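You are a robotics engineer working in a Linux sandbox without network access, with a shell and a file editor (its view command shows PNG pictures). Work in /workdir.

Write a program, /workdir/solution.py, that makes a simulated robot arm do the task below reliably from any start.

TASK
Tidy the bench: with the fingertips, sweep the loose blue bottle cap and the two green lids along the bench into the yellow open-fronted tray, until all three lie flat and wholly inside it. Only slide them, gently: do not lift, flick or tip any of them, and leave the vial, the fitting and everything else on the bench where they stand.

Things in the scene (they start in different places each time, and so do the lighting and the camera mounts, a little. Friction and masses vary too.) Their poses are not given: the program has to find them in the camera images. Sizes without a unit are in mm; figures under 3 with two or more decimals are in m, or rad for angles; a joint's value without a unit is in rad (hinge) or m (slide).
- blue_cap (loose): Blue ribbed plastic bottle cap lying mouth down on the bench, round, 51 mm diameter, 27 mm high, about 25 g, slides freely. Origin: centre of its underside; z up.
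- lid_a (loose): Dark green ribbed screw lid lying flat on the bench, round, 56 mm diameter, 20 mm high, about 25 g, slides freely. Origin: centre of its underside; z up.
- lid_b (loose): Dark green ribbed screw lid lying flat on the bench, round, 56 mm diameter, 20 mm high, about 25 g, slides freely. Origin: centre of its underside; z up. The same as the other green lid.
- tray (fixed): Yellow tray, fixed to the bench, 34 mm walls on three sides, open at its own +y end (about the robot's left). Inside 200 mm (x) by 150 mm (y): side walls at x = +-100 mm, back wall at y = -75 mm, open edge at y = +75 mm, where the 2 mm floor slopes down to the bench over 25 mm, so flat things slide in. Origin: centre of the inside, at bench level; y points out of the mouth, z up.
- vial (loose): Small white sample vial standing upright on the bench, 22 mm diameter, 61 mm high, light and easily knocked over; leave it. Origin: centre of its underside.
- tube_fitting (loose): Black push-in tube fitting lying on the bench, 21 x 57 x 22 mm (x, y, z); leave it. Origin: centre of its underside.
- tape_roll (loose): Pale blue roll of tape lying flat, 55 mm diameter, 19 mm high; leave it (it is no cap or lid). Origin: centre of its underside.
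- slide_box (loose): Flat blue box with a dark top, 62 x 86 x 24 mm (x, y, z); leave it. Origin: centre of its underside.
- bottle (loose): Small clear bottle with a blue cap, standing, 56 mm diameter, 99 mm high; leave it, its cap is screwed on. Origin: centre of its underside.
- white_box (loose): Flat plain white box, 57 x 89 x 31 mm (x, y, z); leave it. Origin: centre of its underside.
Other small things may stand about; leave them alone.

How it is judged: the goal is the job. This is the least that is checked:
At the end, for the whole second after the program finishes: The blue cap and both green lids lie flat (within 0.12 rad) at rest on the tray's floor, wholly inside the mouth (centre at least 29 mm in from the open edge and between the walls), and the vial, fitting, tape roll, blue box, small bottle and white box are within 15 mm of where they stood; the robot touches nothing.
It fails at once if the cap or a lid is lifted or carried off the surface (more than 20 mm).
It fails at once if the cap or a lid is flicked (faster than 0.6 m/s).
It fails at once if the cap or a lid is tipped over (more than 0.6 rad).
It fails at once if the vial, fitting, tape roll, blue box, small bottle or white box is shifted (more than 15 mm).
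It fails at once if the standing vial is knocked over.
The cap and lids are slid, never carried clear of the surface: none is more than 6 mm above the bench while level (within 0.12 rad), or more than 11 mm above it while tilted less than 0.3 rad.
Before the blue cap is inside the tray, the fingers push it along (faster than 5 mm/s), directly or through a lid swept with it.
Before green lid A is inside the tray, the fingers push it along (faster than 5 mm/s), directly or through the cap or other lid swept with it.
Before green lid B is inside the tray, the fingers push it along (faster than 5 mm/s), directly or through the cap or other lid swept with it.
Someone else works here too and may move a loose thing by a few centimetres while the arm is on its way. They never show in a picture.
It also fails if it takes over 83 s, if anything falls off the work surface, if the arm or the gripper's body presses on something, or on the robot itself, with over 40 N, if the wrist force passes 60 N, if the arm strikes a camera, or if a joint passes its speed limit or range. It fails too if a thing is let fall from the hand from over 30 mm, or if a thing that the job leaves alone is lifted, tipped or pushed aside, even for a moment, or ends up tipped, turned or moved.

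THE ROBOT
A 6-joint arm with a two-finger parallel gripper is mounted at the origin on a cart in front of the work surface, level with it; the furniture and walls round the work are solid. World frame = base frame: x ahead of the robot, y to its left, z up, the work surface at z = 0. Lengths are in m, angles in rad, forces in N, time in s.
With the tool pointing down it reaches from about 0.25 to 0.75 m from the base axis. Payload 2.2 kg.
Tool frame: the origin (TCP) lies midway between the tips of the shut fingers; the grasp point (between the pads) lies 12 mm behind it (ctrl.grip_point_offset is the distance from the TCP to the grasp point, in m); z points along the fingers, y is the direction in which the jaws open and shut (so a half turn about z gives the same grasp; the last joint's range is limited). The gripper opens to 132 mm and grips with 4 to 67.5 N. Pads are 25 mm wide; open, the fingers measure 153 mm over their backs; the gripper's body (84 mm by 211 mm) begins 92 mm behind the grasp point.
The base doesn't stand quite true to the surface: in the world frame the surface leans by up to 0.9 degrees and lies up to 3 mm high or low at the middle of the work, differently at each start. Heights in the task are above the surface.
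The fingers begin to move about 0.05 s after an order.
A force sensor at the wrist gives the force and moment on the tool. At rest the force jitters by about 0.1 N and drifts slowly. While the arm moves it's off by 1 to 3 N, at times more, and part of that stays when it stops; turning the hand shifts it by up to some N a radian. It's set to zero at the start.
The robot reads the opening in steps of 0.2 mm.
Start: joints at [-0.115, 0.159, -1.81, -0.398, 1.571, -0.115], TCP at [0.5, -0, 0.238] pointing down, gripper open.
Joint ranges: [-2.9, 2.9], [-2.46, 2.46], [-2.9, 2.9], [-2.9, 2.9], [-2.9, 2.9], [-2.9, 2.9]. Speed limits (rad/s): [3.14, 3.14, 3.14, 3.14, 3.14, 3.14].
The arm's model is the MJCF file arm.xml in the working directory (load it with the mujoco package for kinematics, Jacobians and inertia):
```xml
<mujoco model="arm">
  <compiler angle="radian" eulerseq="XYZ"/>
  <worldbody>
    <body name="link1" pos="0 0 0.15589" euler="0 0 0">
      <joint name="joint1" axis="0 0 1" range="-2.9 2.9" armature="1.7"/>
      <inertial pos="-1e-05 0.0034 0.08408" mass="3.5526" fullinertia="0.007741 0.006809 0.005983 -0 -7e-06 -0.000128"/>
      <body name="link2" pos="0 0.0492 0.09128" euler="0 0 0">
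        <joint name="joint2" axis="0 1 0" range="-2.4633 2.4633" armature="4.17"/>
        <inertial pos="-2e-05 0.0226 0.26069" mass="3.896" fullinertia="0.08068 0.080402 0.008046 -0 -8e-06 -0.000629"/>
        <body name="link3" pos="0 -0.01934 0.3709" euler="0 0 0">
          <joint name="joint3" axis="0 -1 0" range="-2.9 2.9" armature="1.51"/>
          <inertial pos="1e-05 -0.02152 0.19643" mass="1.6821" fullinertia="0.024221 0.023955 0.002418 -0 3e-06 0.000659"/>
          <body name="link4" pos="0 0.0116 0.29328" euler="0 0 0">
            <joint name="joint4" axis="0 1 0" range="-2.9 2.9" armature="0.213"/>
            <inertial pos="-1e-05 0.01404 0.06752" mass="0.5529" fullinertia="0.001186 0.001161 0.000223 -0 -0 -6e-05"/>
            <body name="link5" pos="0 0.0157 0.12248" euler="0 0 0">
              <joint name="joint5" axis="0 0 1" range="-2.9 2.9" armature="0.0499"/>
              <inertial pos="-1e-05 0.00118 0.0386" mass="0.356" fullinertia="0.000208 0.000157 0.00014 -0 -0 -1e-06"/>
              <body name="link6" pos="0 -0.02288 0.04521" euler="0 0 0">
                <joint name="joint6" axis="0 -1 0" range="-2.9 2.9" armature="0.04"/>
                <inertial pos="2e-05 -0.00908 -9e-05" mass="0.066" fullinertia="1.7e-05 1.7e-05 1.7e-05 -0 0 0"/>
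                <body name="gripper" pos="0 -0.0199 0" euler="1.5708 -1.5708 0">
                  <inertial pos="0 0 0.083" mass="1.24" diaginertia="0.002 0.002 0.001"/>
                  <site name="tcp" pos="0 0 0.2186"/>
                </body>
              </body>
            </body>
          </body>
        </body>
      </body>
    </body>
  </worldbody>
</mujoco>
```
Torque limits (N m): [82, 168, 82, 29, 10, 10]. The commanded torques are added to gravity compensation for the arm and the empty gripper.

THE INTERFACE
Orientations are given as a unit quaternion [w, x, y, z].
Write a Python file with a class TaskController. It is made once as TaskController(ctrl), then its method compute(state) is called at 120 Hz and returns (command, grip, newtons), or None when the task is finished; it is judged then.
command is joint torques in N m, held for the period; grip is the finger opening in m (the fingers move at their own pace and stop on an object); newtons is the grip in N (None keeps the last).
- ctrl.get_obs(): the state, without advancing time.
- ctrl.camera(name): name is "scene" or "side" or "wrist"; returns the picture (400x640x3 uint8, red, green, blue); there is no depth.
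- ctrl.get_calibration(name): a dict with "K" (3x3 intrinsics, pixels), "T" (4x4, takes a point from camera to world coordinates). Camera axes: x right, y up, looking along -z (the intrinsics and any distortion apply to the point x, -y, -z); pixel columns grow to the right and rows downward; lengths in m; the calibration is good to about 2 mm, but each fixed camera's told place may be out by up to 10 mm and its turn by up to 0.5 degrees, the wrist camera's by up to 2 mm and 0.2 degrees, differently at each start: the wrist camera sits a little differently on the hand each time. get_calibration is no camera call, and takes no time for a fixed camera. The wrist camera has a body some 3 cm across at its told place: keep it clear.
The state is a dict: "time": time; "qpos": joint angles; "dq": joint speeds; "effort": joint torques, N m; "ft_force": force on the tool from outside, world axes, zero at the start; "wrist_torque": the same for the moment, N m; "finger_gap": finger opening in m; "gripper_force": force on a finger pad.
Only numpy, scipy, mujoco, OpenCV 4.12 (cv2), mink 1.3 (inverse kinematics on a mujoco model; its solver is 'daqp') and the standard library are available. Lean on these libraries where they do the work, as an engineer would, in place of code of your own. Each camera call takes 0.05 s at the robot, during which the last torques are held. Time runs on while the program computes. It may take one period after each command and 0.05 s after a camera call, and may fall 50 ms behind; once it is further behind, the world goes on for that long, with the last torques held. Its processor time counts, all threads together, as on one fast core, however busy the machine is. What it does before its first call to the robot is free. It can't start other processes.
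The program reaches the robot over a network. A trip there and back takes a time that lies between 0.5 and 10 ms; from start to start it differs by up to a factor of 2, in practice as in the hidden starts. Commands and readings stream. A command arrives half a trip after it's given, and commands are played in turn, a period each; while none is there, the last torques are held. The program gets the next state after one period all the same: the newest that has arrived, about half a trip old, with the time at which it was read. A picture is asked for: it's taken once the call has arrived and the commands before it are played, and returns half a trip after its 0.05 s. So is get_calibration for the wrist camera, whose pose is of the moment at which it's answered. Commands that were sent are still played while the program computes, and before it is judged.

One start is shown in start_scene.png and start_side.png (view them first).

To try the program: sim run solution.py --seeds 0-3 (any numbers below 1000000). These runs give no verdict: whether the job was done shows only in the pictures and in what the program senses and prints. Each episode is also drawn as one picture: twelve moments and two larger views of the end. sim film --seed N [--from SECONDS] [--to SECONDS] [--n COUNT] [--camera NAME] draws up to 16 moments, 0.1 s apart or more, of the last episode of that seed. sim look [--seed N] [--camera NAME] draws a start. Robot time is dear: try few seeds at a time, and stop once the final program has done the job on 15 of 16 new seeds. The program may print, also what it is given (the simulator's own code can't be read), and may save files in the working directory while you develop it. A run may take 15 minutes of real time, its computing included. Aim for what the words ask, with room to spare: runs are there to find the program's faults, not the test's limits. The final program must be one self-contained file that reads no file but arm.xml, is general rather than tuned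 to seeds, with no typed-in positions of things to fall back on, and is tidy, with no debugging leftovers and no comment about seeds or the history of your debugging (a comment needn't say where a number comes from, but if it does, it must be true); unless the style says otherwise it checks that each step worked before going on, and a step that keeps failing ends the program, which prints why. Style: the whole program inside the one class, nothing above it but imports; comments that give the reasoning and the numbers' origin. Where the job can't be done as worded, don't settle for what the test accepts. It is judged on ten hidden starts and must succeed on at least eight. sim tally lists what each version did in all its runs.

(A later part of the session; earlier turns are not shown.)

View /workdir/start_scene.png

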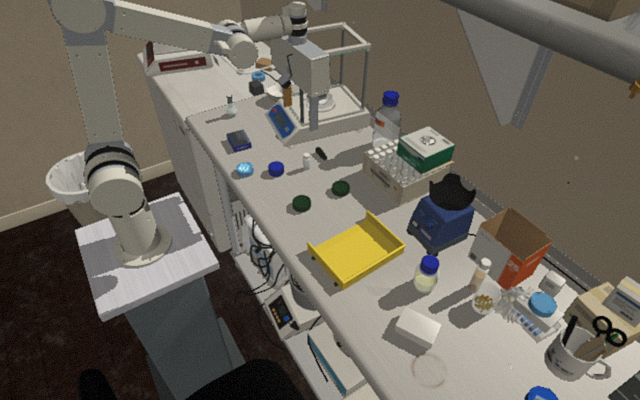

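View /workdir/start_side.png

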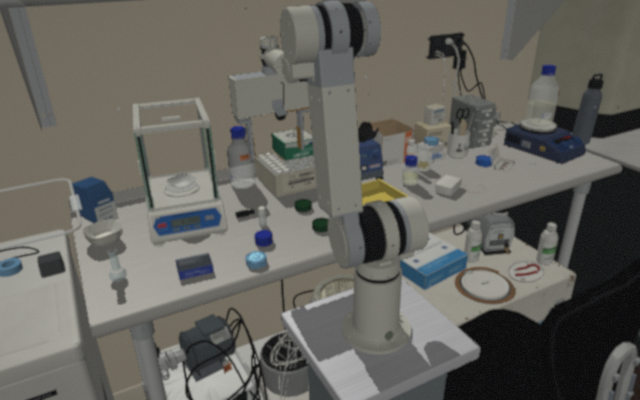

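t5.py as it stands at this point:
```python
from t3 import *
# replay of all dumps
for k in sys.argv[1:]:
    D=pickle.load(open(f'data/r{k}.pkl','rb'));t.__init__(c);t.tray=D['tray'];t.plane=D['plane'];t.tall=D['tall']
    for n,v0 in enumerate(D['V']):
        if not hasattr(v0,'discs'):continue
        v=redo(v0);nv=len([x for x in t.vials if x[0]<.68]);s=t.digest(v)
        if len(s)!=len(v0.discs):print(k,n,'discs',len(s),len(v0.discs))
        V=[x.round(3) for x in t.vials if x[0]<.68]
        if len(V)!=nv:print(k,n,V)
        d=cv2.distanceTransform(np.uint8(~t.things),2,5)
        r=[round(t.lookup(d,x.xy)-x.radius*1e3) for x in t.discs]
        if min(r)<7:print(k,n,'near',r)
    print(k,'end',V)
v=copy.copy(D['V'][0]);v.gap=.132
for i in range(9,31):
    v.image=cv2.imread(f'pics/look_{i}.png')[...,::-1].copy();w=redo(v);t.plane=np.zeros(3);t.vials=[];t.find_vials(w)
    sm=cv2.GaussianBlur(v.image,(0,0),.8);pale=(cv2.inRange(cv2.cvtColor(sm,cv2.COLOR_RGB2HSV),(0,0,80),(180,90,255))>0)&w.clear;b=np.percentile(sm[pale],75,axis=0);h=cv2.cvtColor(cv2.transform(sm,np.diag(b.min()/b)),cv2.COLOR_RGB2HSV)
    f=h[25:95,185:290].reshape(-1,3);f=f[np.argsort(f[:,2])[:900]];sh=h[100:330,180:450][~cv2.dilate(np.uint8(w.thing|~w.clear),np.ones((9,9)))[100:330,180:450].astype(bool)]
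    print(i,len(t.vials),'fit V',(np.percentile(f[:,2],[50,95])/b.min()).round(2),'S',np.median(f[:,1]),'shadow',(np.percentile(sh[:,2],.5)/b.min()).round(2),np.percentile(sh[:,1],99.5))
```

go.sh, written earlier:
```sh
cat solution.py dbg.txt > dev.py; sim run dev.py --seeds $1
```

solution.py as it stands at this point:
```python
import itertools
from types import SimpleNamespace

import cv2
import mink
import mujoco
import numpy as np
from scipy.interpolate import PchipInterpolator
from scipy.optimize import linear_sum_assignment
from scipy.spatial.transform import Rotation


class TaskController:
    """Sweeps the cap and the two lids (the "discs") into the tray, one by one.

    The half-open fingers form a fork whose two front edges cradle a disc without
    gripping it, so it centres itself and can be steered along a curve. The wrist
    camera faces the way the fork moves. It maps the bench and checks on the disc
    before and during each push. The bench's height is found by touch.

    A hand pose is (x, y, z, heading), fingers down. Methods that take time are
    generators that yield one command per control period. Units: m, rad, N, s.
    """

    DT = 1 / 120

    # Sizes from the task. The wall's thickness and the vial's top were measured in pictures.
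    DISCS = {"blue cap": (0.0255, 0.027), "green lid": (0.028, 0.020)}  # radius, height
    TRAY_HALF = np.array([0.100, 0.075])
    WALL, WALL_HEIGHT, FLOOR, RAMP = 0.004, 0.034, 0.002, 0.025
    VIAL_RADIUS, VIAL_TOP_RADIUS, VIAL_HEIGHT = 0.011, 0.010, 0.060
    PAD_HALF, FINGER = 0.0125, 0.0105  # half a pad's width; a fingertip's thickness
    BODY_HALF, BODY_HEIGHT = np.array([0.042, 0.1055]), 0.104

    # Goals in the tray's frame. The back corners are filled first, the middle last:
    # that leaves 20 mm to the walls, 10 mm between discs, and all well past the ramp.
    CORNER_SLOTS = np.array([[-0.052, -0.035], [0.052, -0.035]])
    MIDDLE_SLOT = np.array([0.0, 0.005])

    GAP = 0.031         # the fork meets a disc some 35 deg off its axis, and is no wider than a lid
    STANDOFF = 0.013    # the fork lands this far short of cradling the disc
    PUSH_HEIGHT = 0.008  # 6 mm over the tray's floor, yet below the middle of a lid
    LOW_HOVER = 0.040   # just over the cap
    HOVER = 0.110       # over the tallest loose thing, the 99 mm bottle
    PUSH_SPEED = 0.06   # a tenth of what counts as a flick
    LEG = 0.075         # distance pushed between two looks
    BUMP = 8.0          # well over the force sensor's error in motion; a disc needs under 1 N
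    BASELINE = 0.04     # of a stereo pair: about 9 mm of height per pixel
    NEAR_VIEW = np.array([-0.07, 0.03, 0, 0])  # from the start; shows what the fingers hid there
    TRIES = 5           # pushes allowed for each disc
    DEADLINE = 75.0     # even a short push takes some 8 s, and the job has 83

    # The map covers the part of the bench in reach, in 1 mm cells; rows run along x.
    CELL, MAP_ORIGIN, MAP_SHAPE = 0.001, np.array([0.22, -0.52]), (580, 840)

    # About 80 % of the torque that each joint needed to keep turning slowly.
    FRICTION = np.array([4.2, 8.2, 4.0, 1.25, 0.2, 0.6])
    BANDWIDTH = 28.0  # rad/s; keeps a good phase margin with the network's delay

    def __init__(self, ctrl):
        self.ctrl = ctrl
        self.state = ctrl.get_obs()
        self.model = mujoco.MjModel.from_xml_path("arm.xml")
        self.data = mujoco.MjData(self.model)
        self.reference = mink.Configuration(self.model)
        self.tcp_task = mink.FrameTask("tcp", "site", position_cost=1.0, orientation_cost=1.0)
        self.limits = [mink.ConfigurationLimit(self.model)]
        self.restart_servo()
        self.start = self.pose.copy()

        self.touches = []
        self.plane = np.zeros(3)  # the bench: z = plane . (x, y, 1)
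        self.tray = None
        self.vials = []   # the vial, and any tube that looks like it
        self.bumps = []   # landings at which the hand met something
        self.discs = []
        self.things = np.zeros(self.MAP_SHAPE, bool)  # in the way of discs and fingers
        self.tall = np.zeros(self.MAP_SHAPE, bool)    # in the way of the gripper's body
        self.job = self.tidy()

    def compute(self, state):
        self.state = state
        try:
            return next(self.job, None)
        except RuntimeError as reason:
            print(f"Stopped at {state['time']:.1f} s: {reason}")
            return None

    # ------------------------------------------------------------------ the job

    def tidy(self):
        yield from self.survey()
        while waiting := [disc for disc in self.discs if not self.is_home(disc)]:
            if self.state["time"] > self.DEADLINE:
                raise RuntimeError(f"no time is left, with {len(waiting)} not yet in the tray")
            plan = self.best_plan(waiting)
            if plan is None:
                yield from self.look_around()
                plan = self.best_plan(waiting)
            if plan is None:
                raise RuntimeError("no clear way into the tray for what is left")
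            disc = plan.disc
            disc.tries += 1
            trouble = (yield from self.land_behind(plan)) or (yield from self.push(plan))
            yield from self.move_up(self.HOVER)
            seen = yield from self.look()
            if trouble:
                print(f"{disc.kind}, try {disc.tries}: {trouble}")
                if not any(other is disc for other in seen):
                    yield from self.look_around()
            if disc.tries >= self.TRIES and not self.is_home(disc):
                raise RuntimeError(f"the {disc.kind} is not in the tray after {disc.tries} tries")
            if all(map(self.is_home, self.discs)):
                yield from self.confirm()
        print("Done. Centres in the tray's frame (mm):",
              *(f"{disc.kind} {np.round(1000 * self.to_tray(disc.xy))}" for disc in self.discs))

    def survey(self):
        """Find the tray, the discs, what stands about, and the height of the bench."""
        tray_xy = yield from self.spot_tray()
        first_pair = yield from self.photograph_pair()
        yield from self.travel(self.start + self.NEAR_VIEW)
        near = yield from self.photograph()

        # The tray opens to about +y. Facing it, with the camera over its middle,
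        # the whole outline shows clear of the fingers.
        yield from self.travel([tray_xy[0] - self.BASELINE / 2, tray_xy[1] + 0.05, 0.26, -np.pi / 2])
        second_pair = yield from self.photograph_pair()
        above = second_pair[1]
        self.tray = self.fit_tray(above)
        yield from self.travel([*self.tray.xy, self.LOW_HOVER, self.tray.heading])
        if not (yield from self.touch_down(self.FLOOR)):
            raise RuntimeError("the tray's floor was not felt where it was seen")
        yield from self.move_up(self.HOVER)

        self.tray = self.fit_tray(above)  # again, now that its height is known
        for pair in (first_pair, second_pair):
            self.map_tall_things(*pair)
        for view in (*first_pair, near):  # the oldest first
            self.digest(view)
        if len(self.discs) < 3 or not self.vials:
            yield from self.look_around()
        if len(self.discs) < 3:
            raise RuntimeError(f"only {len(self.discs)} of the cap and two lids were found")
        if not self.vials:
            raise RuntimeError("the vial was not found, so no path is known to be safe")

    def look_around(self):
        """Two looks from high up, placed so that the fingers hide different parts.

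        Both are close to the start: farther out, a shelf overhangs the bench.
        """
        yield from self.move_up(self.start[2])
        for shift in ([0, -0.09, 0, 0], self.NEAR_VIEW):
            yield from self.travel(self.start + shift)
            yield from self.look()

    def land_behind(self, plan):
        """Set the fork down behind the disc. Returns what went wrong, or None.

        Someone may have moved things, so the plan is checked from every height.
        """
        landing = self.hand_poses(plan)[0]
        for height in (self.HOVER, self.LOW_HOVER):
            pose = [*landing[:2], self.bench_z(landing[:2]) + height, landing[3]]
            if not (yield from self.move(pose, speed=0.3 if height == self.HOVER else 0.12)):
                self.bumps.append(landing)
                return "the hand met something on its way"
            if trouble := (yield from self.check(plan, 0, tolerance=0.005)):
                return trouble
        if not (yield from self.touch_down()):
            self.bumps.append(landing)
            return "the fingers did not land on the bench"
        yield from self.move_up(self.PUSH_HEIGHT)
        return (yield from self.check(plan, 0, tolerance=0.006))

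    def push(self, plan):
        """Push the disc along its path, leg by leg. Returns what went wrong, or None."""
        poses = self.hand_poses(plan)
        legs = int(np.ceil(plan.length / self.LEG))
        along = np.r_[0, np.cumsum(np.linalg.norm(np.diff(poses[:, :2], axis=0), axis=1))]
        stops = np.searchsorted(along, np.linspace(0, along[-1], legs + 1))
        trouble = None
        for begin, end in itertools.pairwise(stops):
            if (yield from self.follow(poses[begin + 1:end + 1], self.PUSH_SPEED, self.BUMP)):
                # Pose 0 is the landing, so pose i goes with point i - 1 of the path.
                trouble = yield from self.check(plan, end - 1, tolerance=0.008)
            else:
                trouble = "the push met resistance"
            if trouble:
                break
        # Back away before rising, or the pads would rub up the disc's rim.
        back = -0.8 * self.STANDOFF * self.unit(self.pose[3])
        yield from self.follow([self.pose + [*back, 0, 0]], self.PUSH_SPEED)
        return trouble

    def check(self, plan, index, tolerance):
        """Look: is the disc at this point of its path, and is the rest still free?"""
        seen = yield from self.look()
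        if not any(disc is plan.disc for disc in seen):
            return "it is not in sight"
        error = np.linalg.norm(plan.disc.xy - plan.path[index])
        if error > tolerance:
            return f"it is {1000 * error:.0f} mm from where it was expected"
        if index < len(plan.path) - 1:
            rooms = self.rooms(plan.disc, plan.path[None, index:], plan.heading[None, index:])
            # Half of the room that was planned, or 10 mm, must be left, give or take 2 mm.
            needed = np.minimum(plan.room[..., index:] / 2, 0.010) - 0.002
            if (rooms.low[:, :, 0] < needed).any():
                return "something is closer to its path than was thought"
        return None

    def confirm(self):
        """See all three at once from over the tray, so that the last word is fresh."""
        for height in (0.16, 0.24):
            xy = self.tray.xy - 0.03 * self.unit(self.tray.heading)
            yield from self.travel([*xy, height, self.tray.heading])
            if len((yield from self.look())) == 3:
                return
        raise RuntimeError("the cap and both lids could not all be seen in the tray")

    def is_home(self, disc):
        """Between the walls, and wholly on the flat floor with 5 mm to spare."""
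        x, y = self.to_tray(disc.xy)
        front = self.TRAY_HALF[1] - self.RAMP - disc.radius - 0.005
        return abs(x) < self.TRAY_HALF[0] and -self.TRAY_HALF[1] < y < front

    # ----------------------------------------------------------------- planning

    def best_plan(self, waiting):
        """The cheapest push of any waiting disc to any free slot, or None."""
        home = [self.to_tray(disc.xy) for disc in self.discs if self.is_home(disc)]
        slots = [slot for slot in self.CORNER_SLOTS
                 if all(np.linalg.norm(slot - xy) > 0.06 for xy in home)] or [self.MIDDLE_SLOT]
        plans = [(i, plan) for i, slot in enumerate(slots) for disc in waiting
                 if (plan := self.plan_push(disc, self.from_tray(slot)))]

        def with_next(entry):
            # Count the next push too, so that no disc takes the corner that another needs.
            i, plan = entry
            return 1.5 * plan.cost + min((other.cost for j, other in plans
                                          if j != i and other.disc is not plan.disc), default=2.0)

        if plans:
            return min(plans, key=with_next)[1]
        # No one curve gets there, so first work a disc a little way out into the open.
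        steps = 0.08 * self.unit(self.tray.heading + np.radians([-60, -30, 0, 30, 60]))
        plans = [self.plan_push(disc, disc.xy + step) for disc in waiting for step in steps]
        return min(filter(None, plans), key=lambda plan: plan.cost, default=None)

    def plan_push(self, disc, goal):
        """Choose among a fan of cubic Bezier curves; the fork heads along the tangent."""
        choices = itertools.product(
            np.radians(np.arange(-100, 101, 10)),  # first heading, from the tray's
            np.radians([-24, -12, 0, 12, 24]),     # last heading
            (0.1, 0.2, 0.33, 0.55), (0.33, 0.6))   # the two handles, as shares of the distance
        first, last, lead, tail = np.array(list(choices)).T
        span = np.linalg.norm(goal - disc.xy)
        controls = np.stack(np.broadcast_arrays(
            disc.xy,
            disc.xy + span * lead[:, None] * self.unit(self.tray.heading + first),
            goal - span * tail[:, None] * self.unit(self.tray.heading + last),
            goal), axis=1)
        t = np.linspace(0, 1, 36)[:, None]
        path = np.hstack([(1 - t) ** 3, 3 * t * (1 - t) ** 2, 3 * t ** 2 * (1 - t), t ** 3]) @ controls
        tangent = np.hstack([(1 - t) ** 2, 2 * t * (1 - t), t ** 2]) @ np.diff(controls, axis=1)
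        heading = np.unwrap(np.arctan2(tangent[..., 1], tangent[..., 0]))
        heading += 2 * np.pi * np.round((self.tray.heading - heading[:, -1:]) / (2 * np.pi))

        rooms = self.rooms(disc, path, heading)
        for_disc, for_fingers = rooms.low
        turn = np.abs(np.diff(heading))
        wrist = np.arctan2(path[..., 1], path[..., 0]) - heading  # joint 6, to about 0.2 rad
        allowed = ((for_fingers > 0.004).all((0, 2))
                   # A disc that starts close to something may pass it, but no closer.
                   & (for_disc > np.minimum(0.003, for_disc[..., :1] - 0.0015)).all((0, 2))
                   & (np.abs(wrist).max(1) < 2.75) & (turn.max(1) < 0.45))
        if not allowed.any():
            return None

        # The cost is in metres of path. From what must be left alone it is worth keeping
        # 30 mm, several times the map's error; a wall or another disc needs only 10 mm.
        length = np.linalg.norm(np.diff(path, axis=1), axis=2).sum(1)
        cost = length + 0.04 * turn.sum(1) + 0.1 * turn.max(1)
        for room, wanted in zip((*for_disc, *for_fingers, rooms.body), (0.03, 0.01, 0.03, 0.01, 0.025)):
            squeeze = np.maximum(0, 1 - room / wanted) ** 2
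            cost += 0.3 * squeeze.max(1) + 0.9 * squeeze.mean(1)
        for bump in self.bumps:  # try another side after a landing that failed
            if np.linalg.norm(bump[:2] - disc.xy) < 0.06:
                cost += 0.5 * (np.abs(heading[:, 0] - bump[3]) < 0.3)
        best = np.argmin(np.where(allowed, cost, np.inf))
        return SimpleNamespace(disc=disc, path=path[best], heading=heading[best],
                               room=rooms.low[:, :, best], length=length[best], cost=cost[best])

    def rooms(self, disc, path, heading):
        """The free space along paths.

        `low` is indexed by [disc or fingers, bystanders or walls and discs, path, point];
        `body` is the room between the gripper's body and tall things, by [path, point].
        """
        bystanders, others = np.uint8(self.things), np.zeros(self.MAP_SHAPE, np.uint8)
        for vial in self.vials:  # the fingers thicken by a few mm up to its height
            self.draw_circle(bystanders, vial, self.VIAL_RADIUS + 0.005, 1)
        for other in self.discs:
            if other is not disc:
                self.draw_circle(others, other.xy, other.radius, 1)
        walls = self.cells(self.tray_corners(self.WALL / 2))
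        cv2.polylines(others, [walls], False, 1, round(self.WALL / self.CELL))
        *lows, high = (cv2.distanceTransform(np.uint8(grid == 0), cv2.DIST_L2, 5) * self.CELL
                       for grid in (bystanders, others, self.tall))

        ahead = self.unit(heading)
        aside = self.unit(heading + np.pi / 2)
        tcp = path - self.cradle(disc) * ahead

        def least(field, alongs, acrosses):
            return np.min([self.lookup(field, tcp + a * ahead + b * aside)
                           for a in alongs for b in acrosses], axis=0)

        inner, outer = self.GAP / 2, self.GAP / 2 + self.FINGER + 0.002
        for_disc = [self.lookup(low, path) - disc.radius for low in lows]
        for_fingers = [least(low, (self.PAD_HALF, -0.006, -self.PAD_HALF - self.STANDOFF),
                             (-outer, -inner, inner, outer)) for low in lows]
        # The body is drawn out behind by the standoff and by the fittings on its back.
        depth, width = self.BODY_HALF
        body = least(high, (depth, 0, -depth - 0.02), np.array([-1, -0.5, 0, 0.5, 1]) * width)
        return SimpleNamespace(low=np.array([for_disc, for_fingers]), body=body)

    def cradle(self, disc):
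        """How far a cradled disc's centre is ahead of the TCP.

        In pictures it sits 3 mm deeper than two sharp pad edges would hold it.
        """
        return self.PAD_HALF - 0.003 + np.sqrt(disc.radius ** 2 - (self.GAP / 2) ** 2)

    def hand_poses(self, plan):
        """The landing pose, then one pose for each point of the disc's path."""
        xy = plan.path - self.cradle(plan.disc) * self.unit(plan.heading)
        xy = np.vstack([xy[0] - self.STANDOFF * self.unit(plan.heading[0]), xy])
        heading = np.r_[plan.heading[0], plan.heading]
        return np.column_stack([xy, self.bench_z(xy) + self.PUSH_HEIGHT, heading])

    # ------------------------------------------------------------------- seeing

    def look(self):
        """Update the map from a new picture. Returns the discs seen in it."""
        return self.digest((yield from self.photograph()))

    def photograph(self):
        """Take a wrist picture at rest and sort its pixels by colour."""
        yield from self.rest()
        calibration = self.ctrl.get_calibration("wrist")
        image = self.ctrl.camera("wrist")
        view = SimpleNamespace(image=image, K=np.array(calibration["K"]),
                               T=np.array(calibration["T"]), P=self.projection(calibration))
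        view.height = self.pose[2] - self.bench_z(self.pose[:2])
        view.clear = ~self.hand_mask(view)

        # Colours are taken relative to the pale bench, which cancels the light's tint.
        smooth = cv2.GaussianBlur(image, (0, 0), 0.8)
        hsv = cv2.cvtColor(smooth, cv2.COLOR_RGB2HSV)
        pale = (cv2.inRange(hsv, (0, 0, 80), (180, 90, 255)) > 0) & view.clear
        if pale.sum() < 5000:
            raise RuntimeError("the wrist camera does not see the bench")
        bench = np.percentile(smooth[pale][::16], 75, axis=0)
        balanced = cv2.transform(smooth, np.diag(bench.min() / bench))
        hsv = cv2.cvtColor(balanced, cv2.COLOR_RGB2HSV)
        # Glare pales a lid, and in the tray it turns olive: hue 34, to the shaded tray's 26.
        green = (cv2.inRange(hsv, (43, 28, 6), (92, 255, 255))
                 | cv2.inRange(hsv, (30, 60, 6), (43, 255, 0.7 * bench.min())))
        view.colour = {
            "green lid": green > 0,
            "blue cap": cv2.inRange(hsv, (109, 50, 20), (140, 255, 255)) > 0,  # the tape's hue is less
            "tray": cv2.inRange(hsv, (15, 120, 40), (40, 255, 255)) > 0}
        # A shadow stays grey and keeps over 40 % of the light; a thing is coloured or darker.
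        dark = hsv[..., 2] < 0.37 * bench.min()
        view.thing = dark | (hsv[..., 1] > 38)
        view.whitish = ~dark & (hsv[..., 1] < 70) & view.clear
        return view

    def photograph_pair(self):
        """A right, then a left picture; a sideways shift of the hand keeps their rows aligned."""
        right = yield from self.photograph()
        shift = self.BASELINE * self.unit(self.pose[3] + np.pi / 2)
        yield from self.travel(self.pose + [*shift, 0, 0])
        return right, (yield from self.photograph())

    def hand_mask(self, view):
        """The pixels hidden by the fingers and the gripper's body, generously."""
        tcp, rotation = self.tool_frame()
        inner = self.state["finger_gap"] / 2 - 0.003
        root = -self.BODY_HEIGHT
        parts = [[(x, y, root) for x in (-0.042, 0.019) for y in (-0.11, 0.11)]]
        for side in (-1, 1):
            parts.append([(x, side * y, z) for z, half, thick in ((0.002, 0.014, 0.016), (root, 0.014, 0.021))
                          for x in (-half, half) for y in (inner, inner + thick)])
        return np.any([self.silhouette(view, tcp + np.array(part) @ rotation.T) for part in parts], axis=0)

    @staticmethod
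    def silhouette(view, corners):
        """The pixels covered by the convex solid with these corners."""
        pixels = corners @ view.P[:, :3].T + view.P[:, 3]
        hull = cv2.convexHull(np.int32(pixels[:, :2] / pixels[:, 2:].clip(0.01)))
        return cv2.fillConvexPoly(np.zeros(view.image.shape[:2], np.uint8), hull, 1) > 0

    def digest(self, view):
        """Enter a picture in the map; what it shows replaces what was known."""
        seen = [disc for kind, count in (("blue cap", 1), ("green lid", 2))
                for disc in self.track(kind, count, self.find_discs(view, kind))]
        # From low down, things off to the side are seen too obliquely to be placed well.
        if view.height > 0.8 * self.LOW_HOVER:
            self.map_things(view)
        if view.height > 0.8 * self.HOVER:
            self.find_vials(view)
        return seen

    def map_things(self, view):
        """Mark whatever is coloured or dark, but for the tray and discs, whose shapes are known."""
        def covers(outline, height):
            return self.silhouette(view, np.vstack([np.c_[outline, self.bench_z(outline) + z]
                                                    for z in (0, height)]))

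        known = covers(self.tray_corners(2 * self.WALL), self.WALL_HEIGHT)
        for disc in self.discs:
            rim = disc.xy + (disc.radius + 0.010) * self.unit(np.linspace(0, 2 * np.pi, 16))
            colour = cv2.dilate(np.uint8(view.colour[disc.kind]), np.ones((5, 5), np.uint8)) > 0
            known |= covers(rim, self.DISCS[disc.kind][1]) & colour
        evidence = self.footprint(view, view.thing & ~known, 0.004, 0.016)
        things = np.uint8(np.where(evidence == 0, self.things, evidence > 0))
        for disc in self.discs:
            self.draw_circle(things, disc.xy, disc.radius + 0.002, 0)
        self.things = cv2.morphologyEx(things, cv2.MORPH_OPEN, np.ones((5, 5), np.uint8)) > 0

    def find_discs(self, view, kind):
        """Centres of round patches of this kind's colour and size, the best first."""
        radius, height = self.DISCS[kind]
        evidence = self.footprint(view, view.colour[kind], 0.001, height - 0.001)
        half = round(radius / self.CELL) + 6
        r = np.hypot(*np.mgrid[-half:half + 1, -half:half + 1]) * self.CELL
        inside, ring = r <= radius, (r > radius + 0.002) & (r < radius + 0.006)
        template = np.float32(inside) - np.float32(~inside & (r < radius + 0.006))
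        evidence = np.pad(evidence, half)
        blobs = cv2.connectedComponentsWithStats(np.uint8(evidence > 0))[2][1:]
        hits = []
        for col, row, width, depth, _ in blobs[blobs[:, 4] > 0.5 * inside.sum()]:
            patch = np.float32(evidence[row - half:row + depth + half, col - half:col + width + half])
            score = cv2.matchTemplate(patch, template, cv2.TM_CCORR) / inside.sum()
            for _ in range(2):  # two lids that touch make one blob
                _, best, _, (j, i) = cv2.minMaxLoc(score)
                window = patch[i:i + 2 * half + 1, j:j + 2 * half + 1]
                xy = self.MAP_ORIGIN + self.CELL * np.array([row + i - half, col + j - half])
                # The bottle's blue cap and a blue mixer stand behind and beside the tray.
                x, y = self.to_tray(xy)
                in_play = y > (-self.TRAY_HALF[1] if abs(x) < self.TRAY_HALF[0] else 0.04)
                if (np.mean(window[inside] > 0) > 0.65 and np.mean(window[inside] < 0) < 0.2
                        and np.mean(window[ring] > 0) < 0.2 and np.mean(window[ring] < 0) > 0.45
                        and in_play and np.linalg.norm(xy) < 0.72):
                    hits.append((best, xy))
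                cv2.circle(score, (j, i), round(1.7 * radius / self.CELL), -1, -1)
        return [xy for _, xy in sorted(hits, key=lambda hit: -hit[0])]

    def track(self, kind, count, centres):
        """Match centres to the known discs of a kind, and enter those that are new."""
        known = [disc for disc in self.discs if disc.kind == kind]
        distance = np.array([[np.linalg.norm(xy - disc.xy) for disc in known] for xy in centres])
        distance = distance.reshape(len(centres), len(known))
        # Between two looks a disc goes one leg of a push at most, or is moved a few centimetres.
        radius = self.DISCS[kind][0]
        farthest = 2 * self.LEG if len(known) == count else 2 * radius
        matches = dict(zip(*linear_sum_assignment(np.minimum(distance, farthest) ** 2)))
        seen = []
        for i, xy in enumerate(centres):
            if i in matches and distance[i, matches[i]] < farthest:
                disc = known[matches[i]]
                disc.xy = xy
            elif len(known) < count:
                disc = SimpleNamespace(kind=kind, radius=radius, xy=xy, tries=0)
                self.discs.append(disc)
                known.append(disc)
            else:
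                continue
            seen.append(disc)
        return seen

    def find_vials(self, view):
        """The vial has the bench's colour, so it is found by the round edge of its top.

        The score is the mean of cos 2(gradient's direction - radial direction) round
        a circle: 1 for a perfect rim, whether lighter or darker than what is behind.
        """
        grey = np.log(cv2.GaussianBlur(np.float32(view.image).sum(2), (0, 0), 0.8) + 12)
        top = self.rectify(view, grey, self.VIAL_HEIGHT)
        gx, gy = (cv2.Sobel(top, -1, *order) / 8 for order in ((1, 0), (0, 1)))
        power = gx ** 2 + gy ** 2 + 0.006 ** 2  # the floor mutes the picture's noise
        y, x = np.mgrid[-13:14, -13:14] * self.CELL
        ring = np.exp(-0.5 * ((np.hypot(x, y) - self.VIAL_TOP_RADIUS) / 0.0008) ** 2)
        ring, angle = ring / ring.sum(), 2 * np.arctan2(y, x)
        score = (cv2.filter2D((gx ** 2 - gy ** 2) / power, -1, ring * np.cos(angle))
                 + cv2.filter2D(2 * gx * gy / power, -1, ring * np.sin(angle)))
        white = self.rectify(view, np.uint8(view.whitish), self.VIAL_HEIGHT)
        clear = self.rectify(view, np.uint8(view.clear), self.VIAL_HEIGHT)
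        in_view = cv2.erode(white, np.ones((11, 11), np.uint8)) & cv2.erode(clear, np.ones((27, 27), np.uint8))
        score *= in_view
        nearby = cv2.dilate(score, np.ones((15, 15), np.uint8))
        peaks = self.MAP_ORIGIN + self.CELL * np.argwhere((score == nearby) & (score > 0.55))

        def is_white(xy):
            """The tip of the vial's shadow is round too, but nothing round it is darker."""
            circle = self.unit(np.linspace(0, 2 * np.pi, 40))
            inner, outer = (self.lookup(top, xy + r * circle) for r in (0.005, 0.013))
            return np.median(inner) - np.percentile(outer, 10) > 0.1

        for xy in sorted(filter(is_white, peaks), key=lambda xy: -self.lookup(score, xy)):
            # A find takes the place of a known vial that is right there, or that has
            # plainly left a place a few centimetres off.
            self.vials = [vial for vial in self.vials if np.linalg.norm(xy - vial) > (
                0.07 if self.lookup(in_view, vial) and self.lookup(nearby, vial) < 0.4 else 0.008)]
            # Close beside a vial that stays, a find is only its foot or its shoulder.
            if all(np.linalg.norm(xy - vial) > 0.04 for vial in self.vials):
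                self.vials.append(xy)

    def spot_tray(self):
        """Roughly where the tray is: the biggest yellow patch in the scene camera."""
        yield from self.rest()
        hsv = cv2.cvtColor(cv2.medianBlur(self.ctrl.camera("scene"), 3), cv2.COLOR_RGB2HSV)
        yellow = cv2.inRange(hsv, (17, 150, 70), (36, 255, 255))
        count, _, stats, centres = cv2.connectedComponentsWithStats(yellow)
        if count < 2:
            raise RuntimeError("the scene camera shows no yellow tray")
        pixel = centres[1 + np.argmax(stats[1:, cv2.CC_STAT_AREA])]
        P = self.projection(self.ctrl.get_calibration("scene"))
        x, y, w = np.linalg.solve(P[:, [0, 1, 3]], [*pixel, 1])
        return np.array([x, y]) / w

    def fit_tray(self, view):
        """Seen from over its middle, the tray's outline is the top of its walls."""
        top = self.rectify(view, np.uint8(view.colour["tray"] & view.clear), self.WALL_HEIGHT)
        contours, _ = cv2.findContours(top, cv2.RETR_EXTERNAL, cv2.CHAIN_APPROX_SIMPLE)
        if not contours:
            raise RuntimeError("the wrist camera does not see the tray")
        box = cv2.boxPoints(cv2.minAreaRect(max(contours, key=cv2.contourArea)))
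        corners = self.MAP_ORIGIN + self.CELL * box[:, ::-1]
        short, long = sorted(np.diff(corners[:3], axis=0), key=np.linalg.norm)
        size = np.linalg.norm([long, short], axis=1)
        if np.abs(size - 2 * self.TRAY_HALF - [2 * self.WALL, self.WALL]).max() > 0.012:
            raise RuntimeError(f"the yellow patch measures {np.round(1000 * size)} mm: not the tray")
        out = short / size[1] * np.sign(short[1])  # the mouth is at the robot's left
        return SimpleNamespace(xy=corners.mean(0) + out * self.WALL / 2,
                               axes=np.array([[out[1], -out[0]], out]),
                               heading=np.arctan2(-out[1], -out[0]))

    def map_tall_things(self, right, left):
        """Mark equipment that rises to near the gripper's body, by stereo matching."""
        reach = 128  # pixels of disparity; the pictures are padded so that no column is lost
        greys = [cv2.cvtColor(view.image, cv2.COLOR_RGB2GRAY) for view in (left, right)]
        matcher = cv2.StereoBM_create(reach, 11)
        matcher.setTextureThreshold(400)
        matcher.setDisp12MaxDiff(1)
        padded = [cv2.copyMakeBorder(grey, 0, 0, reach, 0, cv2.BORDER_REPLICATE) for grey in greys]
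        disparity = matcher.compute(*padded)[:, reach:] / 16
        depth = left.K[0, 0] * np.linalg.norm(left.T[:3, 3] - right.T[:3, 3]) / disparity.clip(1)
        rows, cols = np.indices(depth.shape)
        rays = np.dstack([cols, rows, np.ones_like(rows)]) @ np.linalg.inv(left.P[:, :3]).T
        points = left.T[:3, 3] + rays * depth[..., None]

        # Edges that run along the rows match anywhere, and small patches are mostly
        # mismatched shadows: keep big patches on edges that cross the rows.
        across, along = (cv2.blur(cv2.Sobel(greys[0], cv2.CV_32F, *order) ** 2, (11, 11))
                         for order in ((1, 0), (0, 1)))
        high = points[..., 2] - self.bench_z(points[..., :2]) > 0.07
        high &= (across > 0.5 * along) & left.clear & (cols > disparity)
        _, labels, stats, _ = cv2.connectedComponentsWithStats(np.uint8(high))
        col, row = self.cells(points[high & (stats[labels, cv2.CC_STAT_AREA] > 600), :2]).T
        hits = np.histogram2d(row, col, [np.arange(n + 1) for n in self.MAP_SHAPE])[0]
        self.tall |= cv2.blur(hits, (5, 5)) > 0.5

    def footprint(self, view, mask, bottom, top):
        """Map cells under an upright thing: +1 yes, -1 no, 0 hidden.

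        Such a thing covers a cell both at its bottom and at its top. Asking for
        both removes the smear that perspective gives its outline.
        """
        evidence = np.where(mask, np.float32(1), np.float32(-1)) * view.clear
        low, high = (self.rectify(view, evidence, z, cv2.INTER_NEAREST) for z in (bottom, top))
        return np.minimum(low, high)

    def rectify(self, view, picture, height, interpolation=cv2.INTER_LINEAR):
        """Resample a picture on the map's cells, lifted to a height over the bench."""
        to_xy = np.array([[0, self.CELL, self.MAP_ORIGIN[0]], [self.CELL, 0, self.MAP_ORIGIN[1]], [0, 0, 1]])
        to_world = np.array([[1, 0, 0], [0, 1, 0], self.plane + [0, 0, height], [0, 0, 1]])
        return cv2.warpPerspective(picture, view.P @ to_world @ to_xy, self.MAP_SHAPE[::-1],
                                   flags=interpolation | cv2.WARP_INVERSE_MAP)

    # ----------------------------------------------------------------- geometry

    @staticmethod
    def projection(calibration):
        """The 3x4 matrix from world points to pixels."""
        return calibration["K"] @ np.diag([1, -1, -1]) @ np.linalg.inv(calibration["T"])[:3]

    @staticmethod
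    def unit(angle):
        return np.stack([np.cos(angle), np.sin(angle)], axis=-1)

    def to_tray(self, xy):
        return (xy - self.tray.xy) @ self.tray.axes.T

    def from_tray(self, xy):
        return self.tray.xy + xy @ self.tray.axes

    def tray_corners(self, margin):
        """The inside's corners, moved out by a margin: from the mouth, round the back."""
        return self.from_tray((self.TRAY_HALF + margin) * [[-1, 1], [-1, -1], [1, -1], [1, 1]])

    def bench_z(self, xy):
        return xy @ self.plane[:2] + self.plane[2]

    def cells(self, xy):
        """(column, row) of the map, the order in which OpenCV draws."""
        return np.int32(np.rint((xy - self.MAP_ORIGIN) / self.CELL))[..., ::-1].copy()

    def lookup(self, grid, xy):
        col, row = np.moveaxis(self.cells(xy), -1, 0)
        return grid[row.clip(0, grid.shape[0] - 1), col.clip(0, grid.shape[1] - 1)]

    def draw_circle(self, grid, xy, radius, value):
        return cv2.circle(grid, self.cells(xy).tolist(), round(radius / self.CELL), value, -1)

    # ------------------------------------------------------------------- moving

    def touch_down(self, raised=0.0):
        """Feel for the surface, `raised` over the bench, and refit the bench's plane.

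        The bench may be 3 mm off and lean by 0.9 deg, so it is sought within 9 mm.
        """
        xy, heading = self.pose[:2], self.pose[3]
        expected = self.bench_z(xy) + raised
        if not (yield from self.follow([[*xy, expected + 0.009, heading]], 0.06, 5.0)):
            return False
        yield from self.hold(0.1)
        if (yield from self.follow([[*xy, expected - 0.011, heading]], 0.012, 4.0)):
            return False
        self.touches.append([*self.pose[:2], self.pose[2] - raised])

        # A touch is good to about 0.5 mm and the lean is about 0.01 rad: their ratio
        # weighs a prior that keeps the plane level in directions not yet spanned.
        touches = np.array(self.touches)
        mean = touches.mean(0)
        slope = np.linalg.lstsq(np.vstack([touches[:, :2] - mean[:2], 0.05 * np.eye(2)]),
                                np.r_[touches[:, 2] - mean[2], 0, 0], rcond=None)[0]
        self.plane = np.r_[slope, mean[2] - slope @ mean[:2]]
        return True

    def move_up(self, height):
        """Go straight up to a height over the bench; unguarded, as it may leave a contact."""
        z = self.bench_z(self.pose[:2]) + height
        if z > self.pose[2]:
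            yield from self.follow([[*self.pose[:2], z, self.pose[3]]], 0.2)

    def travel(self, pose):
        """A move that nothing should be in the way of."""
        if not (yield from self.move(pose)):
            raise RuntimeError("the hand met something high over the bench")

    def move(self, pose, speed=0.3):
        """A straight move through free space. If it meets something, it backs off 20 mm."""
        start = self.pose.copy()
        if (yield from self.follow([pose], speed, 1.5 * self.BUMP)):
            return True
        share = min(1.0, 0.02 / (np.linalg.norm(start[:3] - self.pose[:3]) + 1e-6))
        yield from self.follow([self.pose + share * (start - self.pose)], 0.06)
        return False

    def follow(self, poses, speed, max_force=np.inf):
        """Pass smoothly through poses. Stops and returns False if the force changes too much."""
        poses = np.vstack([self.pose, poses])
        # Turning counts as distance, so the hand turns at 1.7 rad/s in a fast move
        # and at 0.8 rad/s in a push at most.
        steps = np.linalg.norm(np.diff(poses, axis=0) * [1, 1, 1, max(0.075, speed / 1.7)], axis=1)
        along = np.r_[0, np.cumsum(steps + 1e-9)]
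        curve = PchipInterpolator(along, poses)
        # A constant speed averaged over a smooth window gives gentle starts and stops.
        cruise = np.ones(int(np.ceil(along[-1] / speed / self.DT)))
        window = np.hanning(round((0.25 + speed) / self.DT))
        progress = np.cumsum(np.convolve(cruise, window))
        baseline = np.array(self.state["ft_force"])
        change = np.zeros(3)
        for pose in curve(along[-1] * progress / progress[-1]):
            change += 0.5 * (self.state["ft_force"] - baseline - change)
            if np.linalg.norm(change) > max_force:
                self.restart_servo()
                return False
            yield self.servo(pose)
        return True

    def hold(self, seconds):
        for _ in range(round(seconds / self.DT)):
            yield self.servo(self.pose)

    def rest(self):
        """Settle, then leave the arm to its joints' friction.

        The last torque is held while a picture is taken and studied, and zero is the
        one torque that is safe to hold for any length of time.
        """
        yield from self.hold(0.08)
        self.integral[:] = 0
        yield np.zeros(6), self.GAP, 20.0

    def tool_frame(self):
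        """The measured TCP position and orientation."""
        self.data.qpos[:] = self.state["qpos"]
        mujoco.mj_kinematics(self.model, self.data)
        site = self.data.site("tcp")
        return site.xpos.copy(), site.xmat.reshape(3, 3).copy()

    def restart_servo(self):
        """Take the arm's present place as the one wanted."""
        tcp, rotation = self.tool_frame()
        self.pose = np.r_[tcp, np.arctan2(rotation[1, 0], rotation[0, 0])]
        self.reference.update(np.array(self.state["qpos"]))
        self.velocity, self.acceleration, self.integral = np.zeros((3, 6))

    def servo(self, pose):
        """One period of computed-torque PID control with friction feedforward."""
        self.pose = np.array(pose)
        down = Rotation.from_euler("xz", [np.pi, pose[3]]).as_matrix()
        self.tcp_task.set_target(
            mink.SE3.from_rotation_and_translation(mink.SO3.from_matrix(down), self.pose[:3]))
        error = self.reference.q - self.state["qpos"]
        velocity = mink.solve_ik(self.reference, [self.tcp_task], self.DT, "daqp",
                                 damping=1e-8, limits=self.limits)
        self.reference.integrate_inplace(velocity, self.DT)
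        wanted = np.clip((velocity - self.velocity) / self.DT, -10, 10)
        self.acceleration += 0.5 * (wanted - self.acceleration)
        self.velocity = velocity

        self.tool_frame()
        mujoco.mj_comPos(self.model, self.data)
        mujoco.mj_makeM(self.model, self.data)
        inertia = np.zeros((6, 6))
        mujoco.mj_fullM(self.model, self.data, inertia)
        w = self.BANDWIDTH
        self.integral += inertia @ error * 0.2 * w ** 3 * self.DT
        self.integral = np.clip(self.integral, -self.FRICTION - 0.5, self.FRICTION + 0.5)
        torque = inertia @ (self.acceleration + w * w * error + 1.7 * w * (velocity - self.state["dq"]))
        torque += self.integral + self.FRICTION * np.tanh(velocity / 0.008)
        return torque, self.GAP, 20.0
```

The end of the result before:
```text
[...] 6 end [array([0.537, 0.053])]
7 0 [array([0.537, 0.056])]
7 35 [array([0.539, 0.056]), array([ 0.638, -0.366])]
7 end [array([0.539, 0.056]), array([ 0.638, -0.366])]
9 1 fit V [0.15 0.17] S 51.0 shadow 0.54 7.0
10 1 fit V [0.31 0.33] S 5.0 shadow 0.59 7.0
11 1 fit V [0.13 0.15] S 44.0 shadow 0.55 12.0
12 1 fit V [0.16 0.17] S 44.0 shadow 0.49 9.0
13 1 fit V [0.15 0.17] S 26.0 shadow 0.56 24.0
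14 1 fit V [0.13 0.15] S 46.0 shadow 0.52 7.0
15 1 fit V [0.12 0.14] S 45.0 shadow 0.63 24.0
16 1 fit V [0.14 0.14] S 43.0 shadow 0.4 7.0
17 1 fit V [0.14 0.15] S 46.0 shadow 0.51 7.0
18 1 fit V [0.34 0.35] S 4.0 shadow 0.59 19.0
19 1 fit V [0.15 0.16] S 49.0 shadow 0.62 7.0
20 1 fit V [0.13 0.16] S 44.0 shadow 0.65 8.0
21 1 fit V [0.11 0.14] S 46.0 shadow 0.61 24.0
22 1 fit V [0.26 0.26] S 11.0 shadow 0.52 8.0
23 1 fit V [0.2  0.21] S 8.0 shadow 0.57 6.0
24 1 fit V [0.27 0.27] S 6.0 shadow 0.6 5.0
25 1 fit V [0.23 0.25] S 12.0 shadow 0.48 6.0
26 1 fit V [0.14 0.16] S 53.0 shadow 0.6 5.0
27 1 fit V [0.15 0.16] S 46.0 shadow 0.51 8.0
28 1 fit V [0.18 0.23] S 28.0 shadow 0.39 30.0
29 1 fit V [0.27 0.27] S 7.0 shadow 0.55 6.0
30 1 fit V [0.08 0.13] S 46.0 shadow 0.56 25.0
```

```bash
cd /workdir; python - <<'E'
s=open('solution.py').read()
def rep(a,b):
    global s
    assert s.count(a)==1,(a,s.count(a)); s=s.replace(a,b)
def between(a,b,new):
    global s
    i=s.index(a); j=s.index(b,i); s=s[:i]+new+s[j:]
between("        # A shadow stays","        return view",'''        # A thing is coloured or dark. Shadows stay grey and kept 39 % of the light or more,
        # but glare lifted the black fitting to 35 %. So dim grey settles nothing, least of
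        # all from low down, where the hand's own shadow is deepest.
        light = hsv[..., 2] / bench.min()
        view.thing = (hsv[..., 1] > 38) | (light < (0.38 if view.height > 0.2 else 0.25))
        view.doubtful = ~view.thing & (light < 0.45)
        view.whitish = (hsv[..., 1] < 70) & (light > 0.38) & view.clear
''')
rep("self.footprint(view, view.thing & ~known, 0.004, 0.016)","self.footprint(view, view.thing & ~known, view.clear & ~view.doubtful, 0.004, 0.016)")
rep("self.footprint(view, view.colour[kind], 0.001","self.footprint(view, view.colour[kind], view.clear, 0.001")
rep("def footprint(self, view, mask, bottom, top)","def footprint(self, view, mask, valid, bottom, top)")
rep("np.float32(-1)) * view.clear","np.float32(-1)) * valid")
rep("-1 no, 0 hidden.","-1 no, 0 unknown.")
open('solution.py','w').write(s)
E
sed -i 's/v.thing, v.whitish/v.thing, v.whitish, v.doubtful/' dbg.txt; python t5.py 5 7 | head -8; sh go.sh 7-10
```

```text
5 0 [array([0.544, 0.043])]
5 end [array([0.544, 0.039])]
7 0 [array([0.537, 0.056])]
7 35 [array([0.539, 0.056]), array([ 0.638, -0.366])]
7 end [array([0.539, 0.056]), array([ 0.638, -0.366])]
9 1 fit V [0.15 0.17] S 51.0 shadow 0.54 7.0
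10 1 fit V [0.31 0.33] S 5.0 shadow 0.59 7.0
11 1 fit V [0.13 0.15] S 44.0 shadow 0.55 12.0
seed 7: ran (55.45 s, 0.78 s of it while the program computed)
  peaks (forces smoothed over 0.04 s; joint_speed as a share of its limit): {'wrist_N': 9.72, 'joint_speed': 0.37}
  printed:
    t=9.0 green lid [ 0.454 -0.058] hd [-96. -96.] room byst [90. 65.] solid [13. 20.] body 116
    t=22.6 green lid [ 0.593 -0.091] hd [-136.  -72.] room byst [107.  71.] solid [12. 31.] body 24
    t=36.4 blue cap [0.438 0.083] hd [-86. -96.] room byst [56. 24.] solid [12. 34.] body 23
      t=54.0 VIALS [[0.539, 0.058], [0.306, -0.296]]
    Done. Centres in the tray's frame (mm): blue cap [0. 4.] green lid [ 54. -35.] green lid [-51. -34.]
    errs [[2.2, 2.2, 2.2, 0.6, 1.2, 1.2, 1.1], [2.2, 2.2, 2.2, 1.1, 1.2, 1.0, 1.0], [2.0, 3.0, 3.0, 1.0, 0.9, 1.1, 0.9, 1.4, 1.0]]
    touch mm [-0.8  2.7  3.2  4.2] res [-0.1 -0.   0.1  0. ]
    dump 8
seed 8: ran (54.13 s, 0.66 s of it while the program computed)
  peaks (forces smoothed over 0.04 s; joint_speed as a share of its limit): {'wrist_N': 10.13, 'joint_speed': 0.32}; upsets: ['blue_cap was moved 16 mm at 9.9 s']
  printed:
    t=8.9 green lid [ 0.483 -0.087] hd [-103. -107.] room byst [90. 75.] solid [12. 18.] body 117
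      t=10.9 blue cap moved [ 0.555 -0.092] [ 0.565 -0.078]
    t=22.4 blue cap [ 0.565 -0.078] hd [-113.  -83.] room byst [94. 57.] solid [13. 10.] body 31
    t=35.9 green lid [0.437 0.072] hd [-113.  -83.] room byst [37. 26.] solid [10. 37.] body 25
      t=51.9 VIALS [[0.54, 0.054], [0.319, -0.289]]
    Done. Centres in the tray's frame (mm): blue cap [ 52. -36.] green lid [-52. -35.] green lid [0. 5.]
    errs [[1.4, 1.4, 1.4, 1.4, 0.8, 1.0, 0.8], [0.0, 0.0, 0.0, 0.6, 1.0, 0.3, 0.4], [2.2, 2.2, 2.2, 1.2, 0.8, 0.7, 1.2, 1.0]]
    touch mm [ 0.2 -0.3 -0.8 -0.3] res [ 0.  -0.  -0.1  0. ]
    dump 9
seed 9: ran (59.49 s, 0.62 s of it while the program computed)
  peaks (forces smoothed over 0.04 s; joint_speed as a share of its limit): {'wrist_N': 12.99, 'joint_speed': 0.34}; upsets: ['blue_cap was moved 22 mm at 10.2 s']
  printed:
    t=9.0 green lid [ 0.552 -0.095] hd [-104.  -60.] room byst [98. 62.] solid [12. 29.] body 28
      t=11.1 blue cap moved [ 0.476 -0.057] [ 0.456 -0.066]
    t=23.3 blue cap [ 0.455 -0.065] hd [-94. -96.] room byst [99. 64.] solid [15. 24.] body 86
    t=38.1 green lid [0.43  0.101] hd [-124.  -72.] room byst [20. 18.] solid [11. 35.] body 21
    Done. Centres in the tray's frame (mm): blue cap [-54. -36.] green lid [ 52. -36.] green lid [-0.  4.]
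    errs [[2.2, 2.2, 2.2, 1.0, 1.8, 1.5, 1.0], [1.4, 1.0, 1.4, 0.7, 0.8, 0.6, 0.3, 0.5], [1.4, 1.0, 1.0, 0.9, 0.2, 0.6, 0.5, 1.1, 0.4, 0.2]]
    touch mm [ 0.8 -1.7 -0.8 -1.7] res [ 0.1 -0.2  0.1  0. ]
    dump 11
seed 10: ran (59.43 s, 0.71 s of it while the program computed)
  peaks (forces smoothed over 0.04 s; joint_speed as a share of its limit): {'wrist_N': 10.52, 'joint_speed': 0.38}
  printed:
    t=9.0 green lid [ 0.465 -0.1  ] hd [-98. -98.] room byst [108.  99.] solid [13. 18.] body 99
    t=22.7 blue cap [ 0.571 -0.062] hd [-108.  -74.] room byst [81. 52.] solid [15. 29.] body 2
    t=38.1 green lid [0.455 0.098] hd [-138.  -74.] room byst [39. 28.] solid [ 9. 21.] body 23
    Done. Centres in the tray's frame (mm): blue cap [ 54. -36.] green lid [-50. -34.] green lid [2. 5.]
    errs [[2.2, 2.2, 2.2, 1.4, 2.1, 2.0, 2.6], [2.0, 2.0, 2.0, 1.6, 1.9, 1.8, 1.9, 1.6], [1.0, 1.0, 1.0, 1.4, 1.4, 1.8, 1.9, 1.4, 1.9, 1.6]]
    touch mm [0.5 2.3 1.4 3.2] res [-0.   0.1 -0.2  0.1]
    dump 10
seed 7 drawn, picture: /workdir/pics/film_14_7.png
seed 8 drawn, picture: /workdir/pics/film_14_8.png
seed 9 drawn, picture: /workdir/pics/film_14_9.png
seed 10 drawn, picture: /workdir/pics/film_14_10.png
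4 run
```

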